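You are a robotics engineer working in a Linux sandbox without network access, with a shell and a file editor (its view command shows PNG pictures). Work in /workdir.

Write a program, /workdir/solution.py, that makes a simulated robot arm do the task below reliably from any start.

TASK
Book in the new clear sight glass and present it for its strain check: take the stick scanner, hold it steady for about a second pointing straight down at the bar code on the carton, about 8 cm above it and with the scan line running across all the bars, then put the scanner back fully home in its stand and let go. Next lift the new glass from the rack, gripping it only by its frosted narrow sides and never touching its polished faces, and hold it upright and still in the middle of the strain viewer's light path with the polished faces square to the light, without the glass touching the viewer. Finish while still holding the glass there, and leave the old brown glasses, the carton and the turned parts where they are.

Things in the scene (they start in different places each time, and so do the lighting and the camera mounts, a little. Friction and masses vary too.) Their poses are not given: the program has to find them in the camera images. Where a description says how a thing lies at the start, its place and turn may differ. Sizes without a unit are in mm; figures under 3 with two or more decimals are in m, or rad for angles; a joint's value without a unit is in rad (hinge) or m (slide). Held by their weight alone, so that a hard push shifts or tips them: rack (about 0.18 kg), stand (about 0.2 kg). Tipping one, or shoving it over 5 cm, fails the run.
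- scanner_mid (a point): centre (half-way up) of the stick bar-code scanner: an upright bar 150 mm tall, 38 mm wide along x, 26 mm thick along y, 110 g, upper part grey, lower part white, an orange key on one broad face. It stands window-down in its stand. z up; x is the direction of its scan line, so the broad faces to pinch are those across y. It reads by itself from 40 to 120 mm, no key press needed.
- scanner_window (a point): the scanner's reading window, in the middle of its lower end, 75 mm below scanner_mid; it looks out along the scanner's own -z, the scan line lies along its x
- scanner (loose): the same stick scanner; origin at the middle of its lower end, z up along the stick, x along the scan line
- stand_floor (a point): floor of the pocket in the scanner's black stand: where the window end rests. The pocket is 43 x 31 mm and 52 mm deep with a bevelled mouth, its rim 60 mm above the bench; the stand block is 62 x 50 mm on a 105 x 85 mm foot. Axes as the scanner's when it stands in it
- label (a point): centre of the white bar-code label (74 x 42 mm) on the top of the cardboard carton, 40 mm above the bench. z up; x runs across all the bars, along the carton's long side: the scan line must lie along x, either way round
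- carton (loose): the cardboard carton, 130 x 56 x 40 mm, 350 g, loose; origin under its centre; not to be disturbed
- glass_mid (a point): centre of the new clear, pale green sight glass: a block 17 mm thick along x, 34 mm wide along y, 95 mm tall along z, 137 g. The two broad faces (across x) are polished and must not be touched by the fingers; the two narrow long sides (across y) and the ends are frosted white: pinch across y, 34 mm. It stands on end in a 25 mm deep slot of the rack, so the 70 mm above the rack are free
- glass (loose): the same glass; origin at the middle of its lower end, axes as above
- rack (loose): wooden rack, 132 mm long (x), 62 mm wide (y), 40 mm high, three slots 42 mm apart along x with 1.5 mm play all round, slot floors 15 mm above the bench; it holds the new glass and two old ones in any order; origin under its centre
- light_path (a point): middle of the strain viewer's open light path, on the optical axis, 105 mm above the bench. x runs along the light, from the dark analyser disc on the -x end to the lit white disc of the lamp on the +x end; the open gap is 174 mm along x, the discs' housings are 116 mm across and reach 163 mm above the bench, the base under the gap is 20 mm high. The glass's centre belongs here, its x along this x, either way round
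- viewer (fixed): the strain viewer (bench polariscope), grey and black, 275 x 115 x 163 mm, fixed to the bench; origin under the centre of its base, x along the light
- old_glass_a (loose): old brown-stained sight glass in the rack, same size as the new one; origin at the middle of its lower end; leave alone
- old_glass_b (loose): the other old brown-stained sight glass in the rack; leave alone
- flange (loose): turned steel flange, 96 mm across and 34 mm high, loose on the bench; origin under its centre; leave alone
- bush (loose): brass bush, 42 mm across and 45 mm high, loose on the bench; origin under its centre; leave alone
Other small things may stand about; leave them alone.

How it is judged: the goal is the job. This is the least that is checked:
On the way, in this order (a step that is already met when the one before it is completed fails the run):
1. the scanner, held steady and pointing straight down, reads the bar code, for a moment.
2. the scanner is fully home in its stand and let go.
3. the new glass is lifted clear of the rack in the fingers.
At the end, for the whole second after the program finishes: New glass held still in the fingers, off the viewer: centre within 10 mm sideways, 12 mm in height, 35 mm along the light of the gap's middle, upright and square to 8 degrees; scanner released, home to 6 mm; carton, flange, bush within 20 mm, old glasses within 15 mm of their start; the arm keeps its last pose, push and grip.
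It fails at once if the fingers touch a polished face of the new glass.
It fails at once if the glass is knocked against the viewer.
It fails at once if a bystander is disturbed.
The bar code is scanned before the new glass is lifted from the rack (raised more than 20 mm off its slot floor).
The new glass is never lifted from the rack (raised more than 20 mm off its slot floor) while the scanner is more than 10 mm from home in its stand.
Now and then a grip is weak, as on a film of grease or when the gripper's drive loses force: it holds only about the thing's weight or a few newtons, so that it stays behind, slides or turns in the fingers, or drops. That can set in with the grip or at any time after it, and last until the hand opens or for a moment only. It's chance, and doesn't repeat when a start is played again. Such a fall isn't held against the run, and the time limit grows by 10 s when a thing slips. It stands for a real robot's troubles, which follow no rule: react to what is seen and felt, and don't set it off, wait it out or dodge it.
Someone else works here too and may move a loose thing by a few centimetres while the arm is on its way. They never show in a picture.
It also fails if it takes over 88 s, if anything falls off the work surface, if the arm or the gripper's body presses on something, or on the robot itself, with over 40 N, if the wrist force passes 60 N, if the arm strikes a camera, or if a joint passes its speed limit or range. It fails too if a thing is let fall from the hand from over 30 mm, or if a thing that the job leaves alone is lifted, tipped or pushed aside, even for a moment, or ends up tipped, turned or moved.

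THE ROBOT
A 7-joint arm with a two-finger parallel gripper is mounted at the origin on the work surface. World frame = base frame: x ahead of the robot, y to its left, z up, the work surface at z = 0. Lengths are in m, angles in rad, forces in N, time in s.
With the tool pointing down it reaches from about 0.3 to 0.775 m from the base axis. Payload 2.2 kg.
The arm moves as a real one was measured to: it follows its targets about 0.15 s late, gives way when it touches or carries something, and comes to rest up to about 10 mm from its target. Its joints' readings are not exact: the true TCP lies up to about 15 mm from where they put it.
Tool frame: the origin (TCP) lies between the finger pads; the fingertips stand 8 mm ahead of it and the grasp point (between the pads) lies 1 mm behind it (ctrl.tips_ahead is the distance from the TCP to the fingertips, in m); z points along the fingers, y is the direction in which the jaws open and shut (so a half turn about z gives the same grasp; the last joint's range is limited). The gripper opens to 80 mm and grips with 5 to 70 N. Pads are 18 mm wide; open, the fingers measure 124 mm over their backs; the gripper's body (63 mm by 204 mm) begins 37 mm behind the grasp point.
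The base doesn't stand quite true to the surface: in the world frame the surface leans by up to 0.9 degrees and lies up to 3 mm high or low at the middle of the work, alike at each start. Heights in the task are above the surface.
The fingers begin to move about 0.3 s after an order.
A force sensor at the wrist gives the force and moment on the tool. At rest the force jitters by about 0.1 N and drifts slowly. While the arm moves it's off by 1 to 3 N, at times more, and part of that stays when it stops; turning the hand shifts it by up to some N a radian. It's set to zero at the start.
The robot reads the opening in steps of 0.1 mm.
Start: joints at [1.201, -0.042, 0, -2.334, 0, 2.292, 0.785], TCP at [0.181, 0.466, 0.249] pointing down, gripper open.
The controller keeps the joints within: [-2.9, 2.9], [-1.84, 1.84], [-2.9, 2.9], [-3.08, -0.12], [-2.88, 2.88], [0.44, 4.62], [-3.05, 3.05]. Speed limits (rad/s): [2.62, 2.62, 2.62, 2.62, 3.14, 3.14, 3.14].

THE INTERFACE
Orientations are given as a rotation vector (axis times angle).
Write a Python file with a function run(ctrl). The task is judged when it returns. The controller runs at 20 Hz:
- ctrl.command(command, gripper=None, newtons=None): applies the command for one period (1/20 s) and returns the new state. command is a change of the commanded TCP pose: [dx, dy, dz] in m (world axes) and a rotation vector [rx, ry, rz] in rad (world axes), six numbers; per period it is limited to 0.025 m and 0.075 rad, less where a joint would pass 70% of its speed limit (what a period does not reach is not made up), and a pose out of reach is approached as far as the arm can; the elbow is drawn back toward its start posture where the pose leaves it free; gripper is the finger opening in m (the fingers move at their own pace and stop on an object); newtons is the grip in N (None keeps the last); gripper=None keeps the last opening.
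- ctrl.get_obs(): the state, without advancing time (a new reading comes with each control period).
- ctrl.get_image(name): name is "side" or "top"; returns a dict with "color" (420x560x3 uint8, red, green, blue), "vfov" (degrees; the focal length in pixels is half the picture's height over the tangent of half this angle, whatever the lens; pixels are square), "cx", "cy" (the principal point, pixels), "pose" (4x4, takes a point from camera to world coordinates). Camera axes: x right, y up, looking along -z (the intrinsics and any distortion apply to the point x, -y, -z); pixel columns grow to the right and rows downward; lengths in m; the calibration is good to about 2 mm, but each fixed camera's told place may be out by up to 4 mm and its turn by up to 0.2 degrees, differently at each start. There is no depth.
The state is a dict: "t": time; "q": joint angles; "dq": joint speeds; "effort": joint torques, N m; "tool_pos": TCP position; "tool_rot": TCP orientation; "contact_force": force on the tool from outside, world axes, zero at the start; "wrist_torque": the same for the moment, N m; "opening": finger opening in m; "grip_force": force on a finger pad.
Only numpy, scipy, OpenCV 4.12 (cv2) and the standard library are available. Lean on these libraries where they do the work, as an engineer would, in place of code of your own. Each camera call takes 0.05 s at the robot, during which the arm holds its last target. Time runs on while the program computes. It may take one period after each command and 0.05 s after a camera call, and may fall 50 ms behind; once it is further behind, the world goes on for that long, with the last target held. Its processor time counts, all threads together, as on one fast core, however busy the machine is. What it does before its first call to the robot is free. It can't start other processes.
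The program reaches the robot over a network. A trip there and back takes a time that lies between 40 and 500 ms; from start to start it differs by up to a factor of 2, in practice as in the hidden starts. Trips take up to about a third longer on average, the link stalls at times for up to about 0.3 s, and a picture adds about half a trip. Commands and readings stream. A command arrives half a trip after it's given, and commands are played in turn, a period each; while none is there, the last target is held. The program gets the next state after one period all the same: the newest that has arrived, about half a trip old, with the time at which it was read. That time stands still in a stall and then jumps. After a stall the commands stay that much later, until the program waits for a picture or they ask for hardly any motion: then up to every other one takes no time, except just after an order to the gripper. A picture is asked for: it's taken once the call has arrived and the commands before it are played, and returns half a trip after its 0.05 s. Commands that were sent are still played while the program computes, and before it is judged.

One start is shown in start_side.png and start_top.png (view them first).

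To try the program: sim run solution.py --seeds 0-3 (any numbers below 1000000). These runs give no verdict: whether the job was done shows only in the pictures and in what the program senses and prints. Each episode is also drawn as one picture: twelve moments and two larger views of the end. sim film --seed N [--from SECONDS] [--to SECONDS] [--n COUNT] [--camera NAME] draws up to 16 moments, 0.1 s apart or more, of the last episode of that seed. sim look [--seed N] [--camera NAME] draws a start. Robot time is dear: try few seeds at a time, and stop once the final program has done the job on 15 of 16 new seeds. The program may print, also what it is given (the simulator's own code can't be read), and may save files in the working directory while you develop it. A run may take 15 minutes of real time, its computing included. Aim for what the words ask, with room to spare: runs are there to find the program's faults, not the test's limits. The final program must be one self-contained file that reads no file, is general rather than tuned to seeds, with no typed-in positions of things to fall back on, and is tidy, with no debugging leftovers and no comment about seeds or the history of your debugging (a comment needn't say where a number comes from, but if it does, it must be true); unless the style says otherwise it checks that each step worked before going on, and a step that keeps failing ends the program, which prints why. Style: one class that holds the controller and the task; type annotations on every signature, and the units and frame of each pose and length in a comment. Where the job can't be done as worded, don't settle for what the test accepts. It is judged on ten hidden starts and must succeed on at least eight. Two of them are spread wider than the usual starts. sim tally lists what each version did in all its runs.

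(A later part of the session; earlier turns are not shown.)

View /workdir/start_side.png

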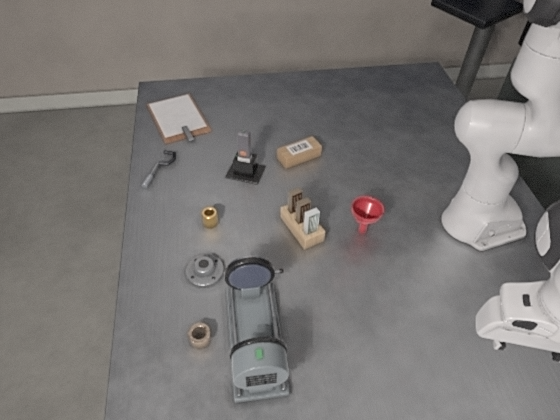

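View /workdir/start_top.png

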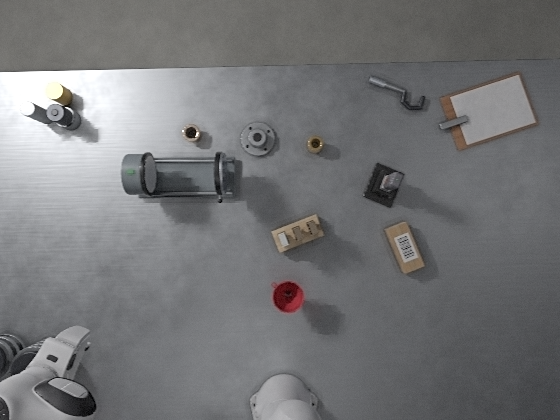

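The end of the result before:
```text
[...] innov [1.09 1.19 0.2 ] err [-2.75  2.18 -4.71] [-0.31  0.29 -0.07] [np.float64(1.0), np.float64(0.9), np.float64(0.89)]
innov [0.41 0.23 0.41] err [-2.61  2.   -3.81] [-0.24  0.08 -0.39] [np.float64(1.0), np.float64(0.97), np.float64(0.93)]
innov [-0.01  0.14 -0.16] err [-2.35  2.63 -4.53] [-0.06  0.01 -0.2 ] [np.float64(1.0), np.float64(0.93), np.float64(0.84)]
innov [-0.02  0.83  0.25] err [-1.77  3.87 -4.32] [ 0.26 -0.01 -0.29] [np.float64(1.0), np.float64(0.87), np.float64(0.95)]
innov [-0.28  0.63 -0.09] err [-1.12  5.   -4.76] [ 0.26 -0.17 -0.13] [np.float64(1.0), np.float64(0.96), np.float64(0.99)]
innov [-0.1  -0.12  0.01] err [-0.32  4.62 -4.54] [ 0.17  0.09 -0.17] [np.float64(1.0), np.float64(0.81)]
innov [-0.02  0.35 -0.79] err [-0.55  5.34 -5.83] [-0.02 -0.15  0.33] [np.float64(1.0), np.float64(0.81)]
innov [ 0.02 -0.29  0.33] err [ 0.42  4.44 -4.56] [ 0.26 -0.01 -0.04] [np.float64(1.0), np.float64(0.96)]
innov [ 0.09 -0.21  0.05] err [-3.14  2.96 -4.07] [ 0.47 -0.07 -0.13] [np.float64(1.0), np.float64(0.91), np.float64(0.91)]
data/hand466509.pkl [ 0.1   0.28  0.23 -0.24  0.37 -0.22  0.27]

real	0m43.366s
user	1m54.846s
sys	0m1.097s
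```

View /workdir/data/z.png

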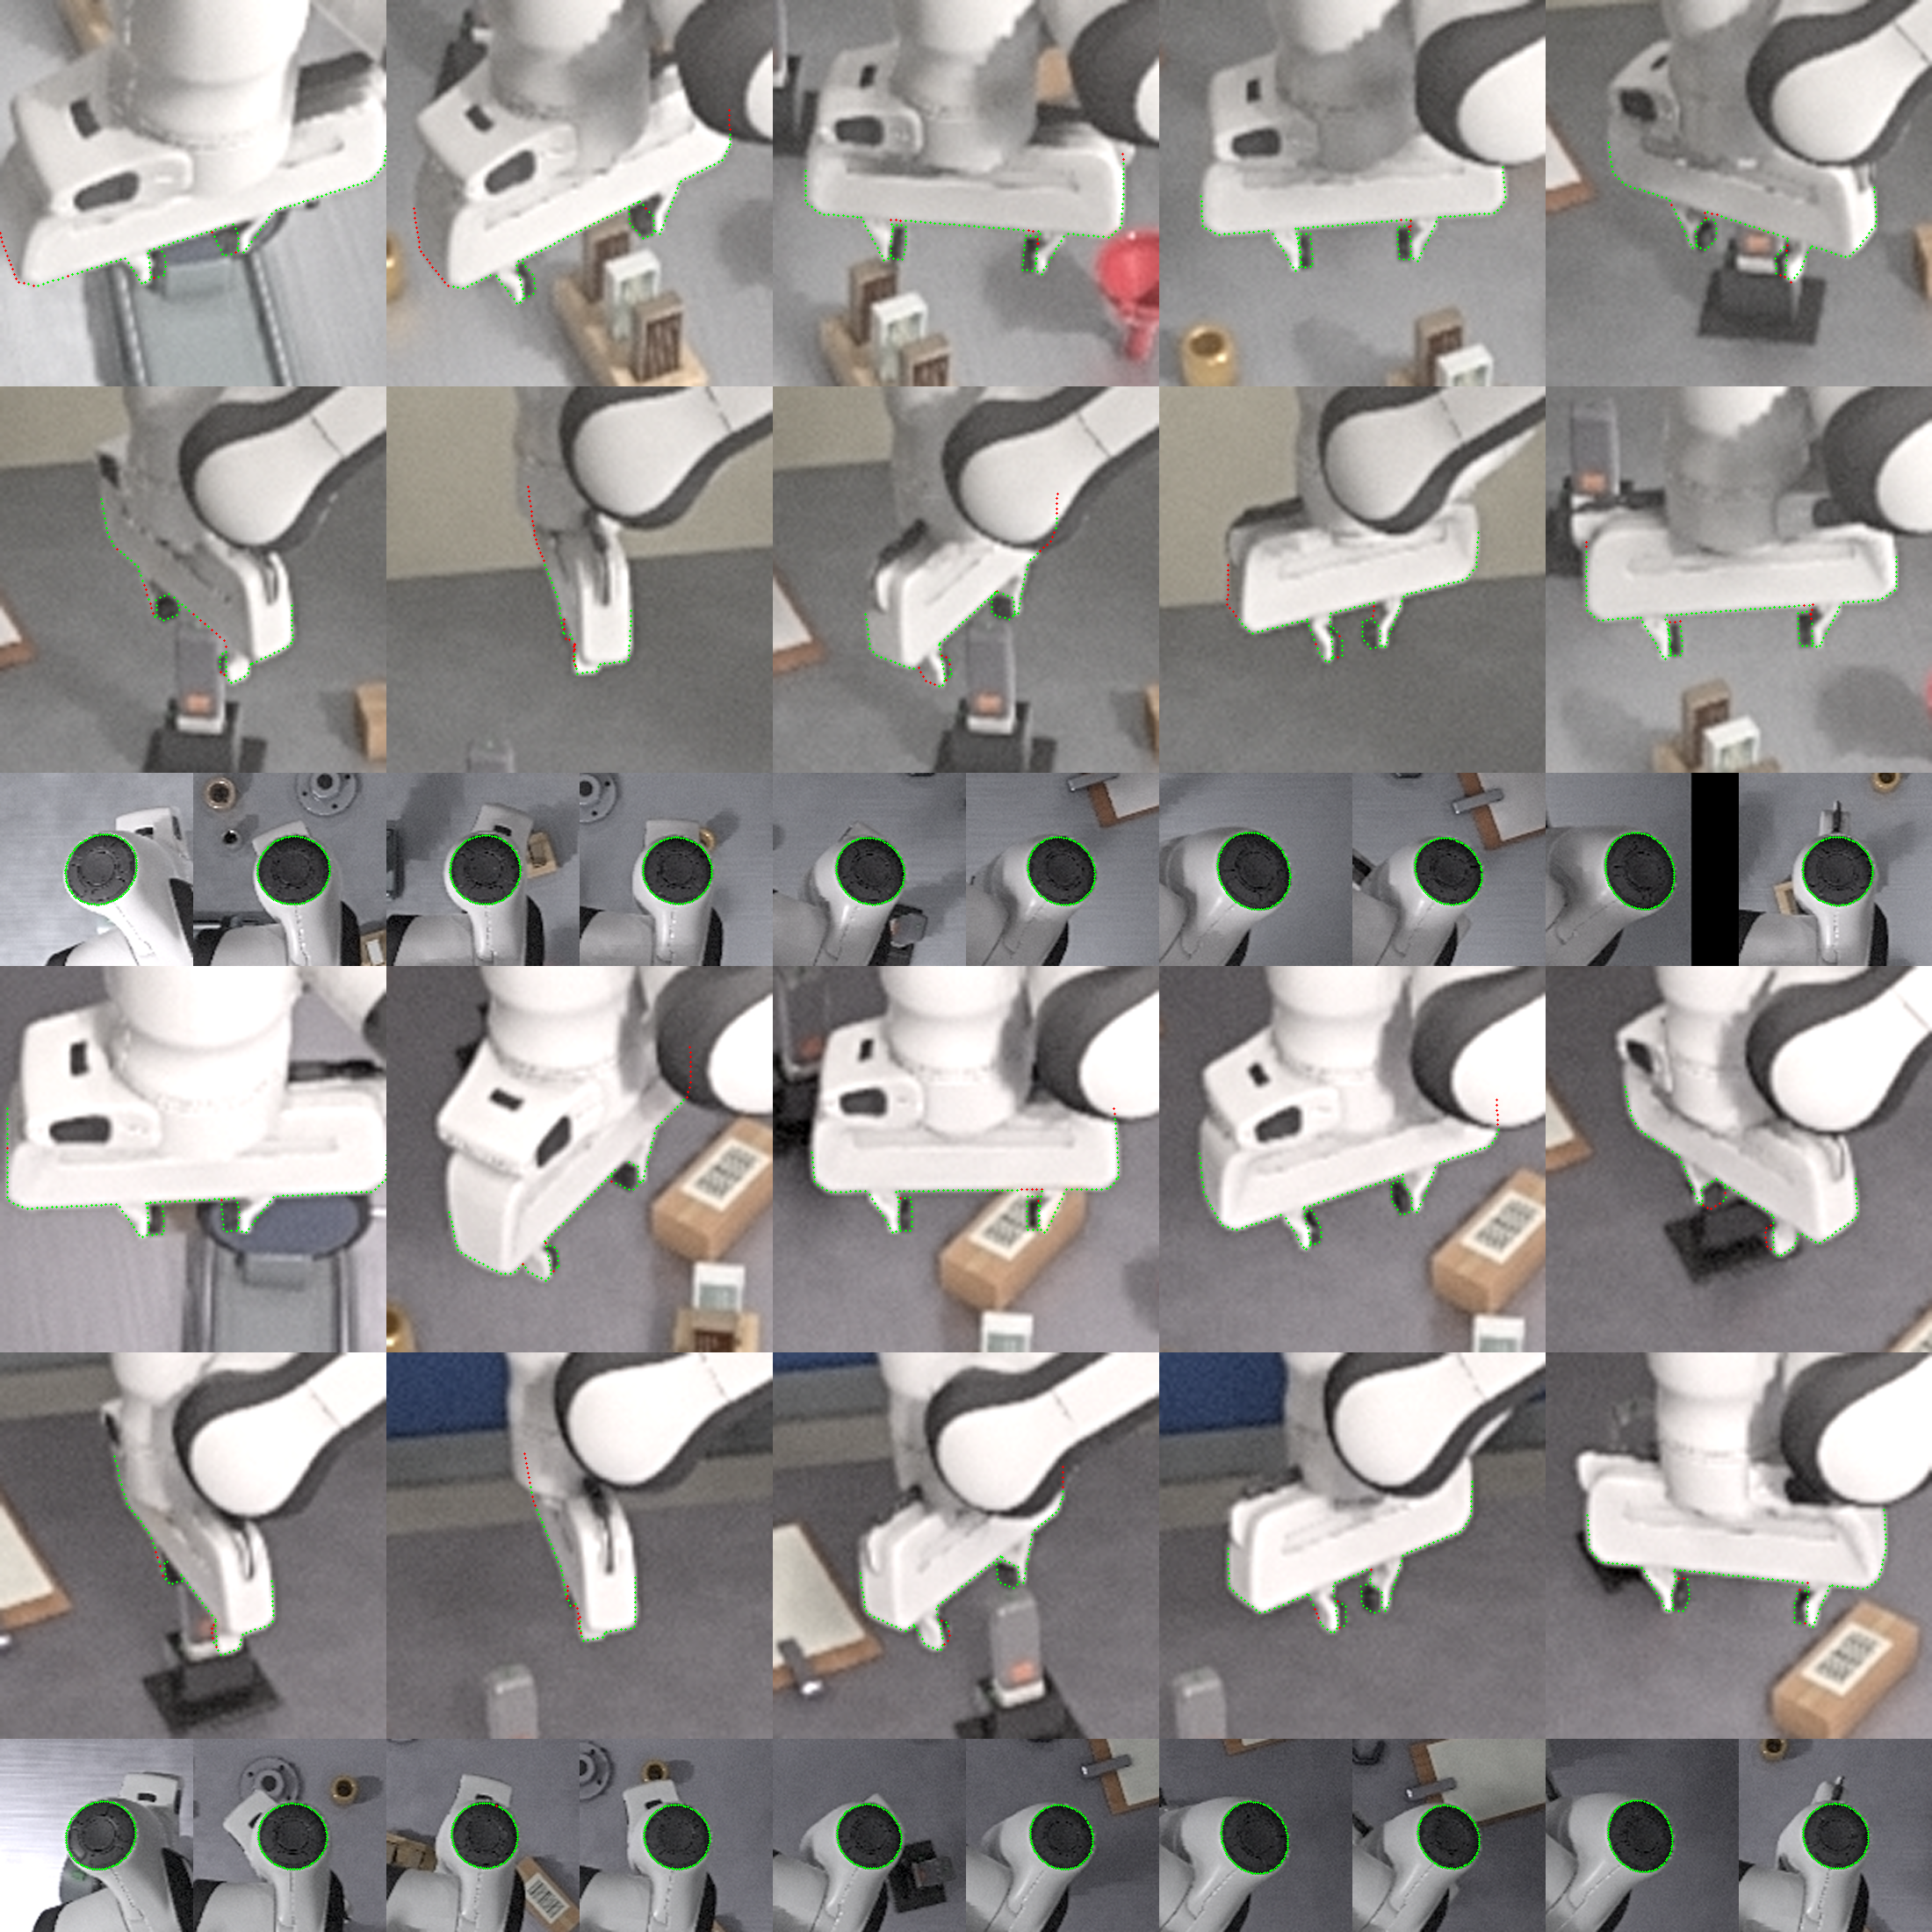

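```bash
cd /workdir; export OMP_NUM_THREADS=1; python3 dev/est.py | cut -c1-110 | tail -11; python3 - <<'E'
import pickle,cv2,numpy as np
a=np.hstack([pickle.load(open(f'data/hand{k}.pkl','rb'))['shots'][0]['top']['color'][...,::-1] for k in (466311,466509)])
o=cv2.imread('data/o2.png')[-576:]
cv2.imwrite('data/z.png',np.vstack([cv2.resize(a,(2304,864)),o]))
E
```

View /workdir/data/z.png

```text
data/cap9.pkl 1.36 {'carton': [0.81, 0.3], 'rack': [0.87, 0.51], 'stand': [0.99, 0.98], 'viewer': 0.87, 'slot'
data/hand0.pkl 1.37 {'carton': [0.81, 0.34], 'rack': [0.87, 0.52], 'stand': [0.94, 0.61], 'viewer': 0.8, 'slot
data/hand440410.pkl 1.35 {'carton': [0.83, 0.36], 'rack': [0.86, 0.49], 'stand': [0.99, 0.76], 'viewer': 0.85,
data/hand457112.pkl 1.34 {'carton': [0.8, 0.34], 'rack': [0.91, 0.57], 'stand': [0.98, 0.67], 'viewer': 0.87, 
data/hand457298.pkl 1.36 {'carton': [0.81, 0.41], 'rack': [0.84, 0.5], 'stand': [0.98, 0.65], 'viewer': 0.92, 
data/hand466311.pkl 1.43 {'carton': [0.78, 0.3], 'rack': [0.81, 0.56], 'stand': [0.96, 0.66], 'viewer': 0.56, 
data/hand466509.pkl 1.53 {'carton': [0.75, 0.31], 'rack': [0.77, 0.52], 'stand': [0.63, 0.61], 'viewer': 0.91,
[[ 0.2  1.   0.   0.5]
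 [ 1.  -0.2  0.   0.3]
 [ 0.   0.  -1.   0.2]
 [ 0.   0.   0.   1. ]] [531.5 293.5 228.3] [531.5 293.5 228.3]
```

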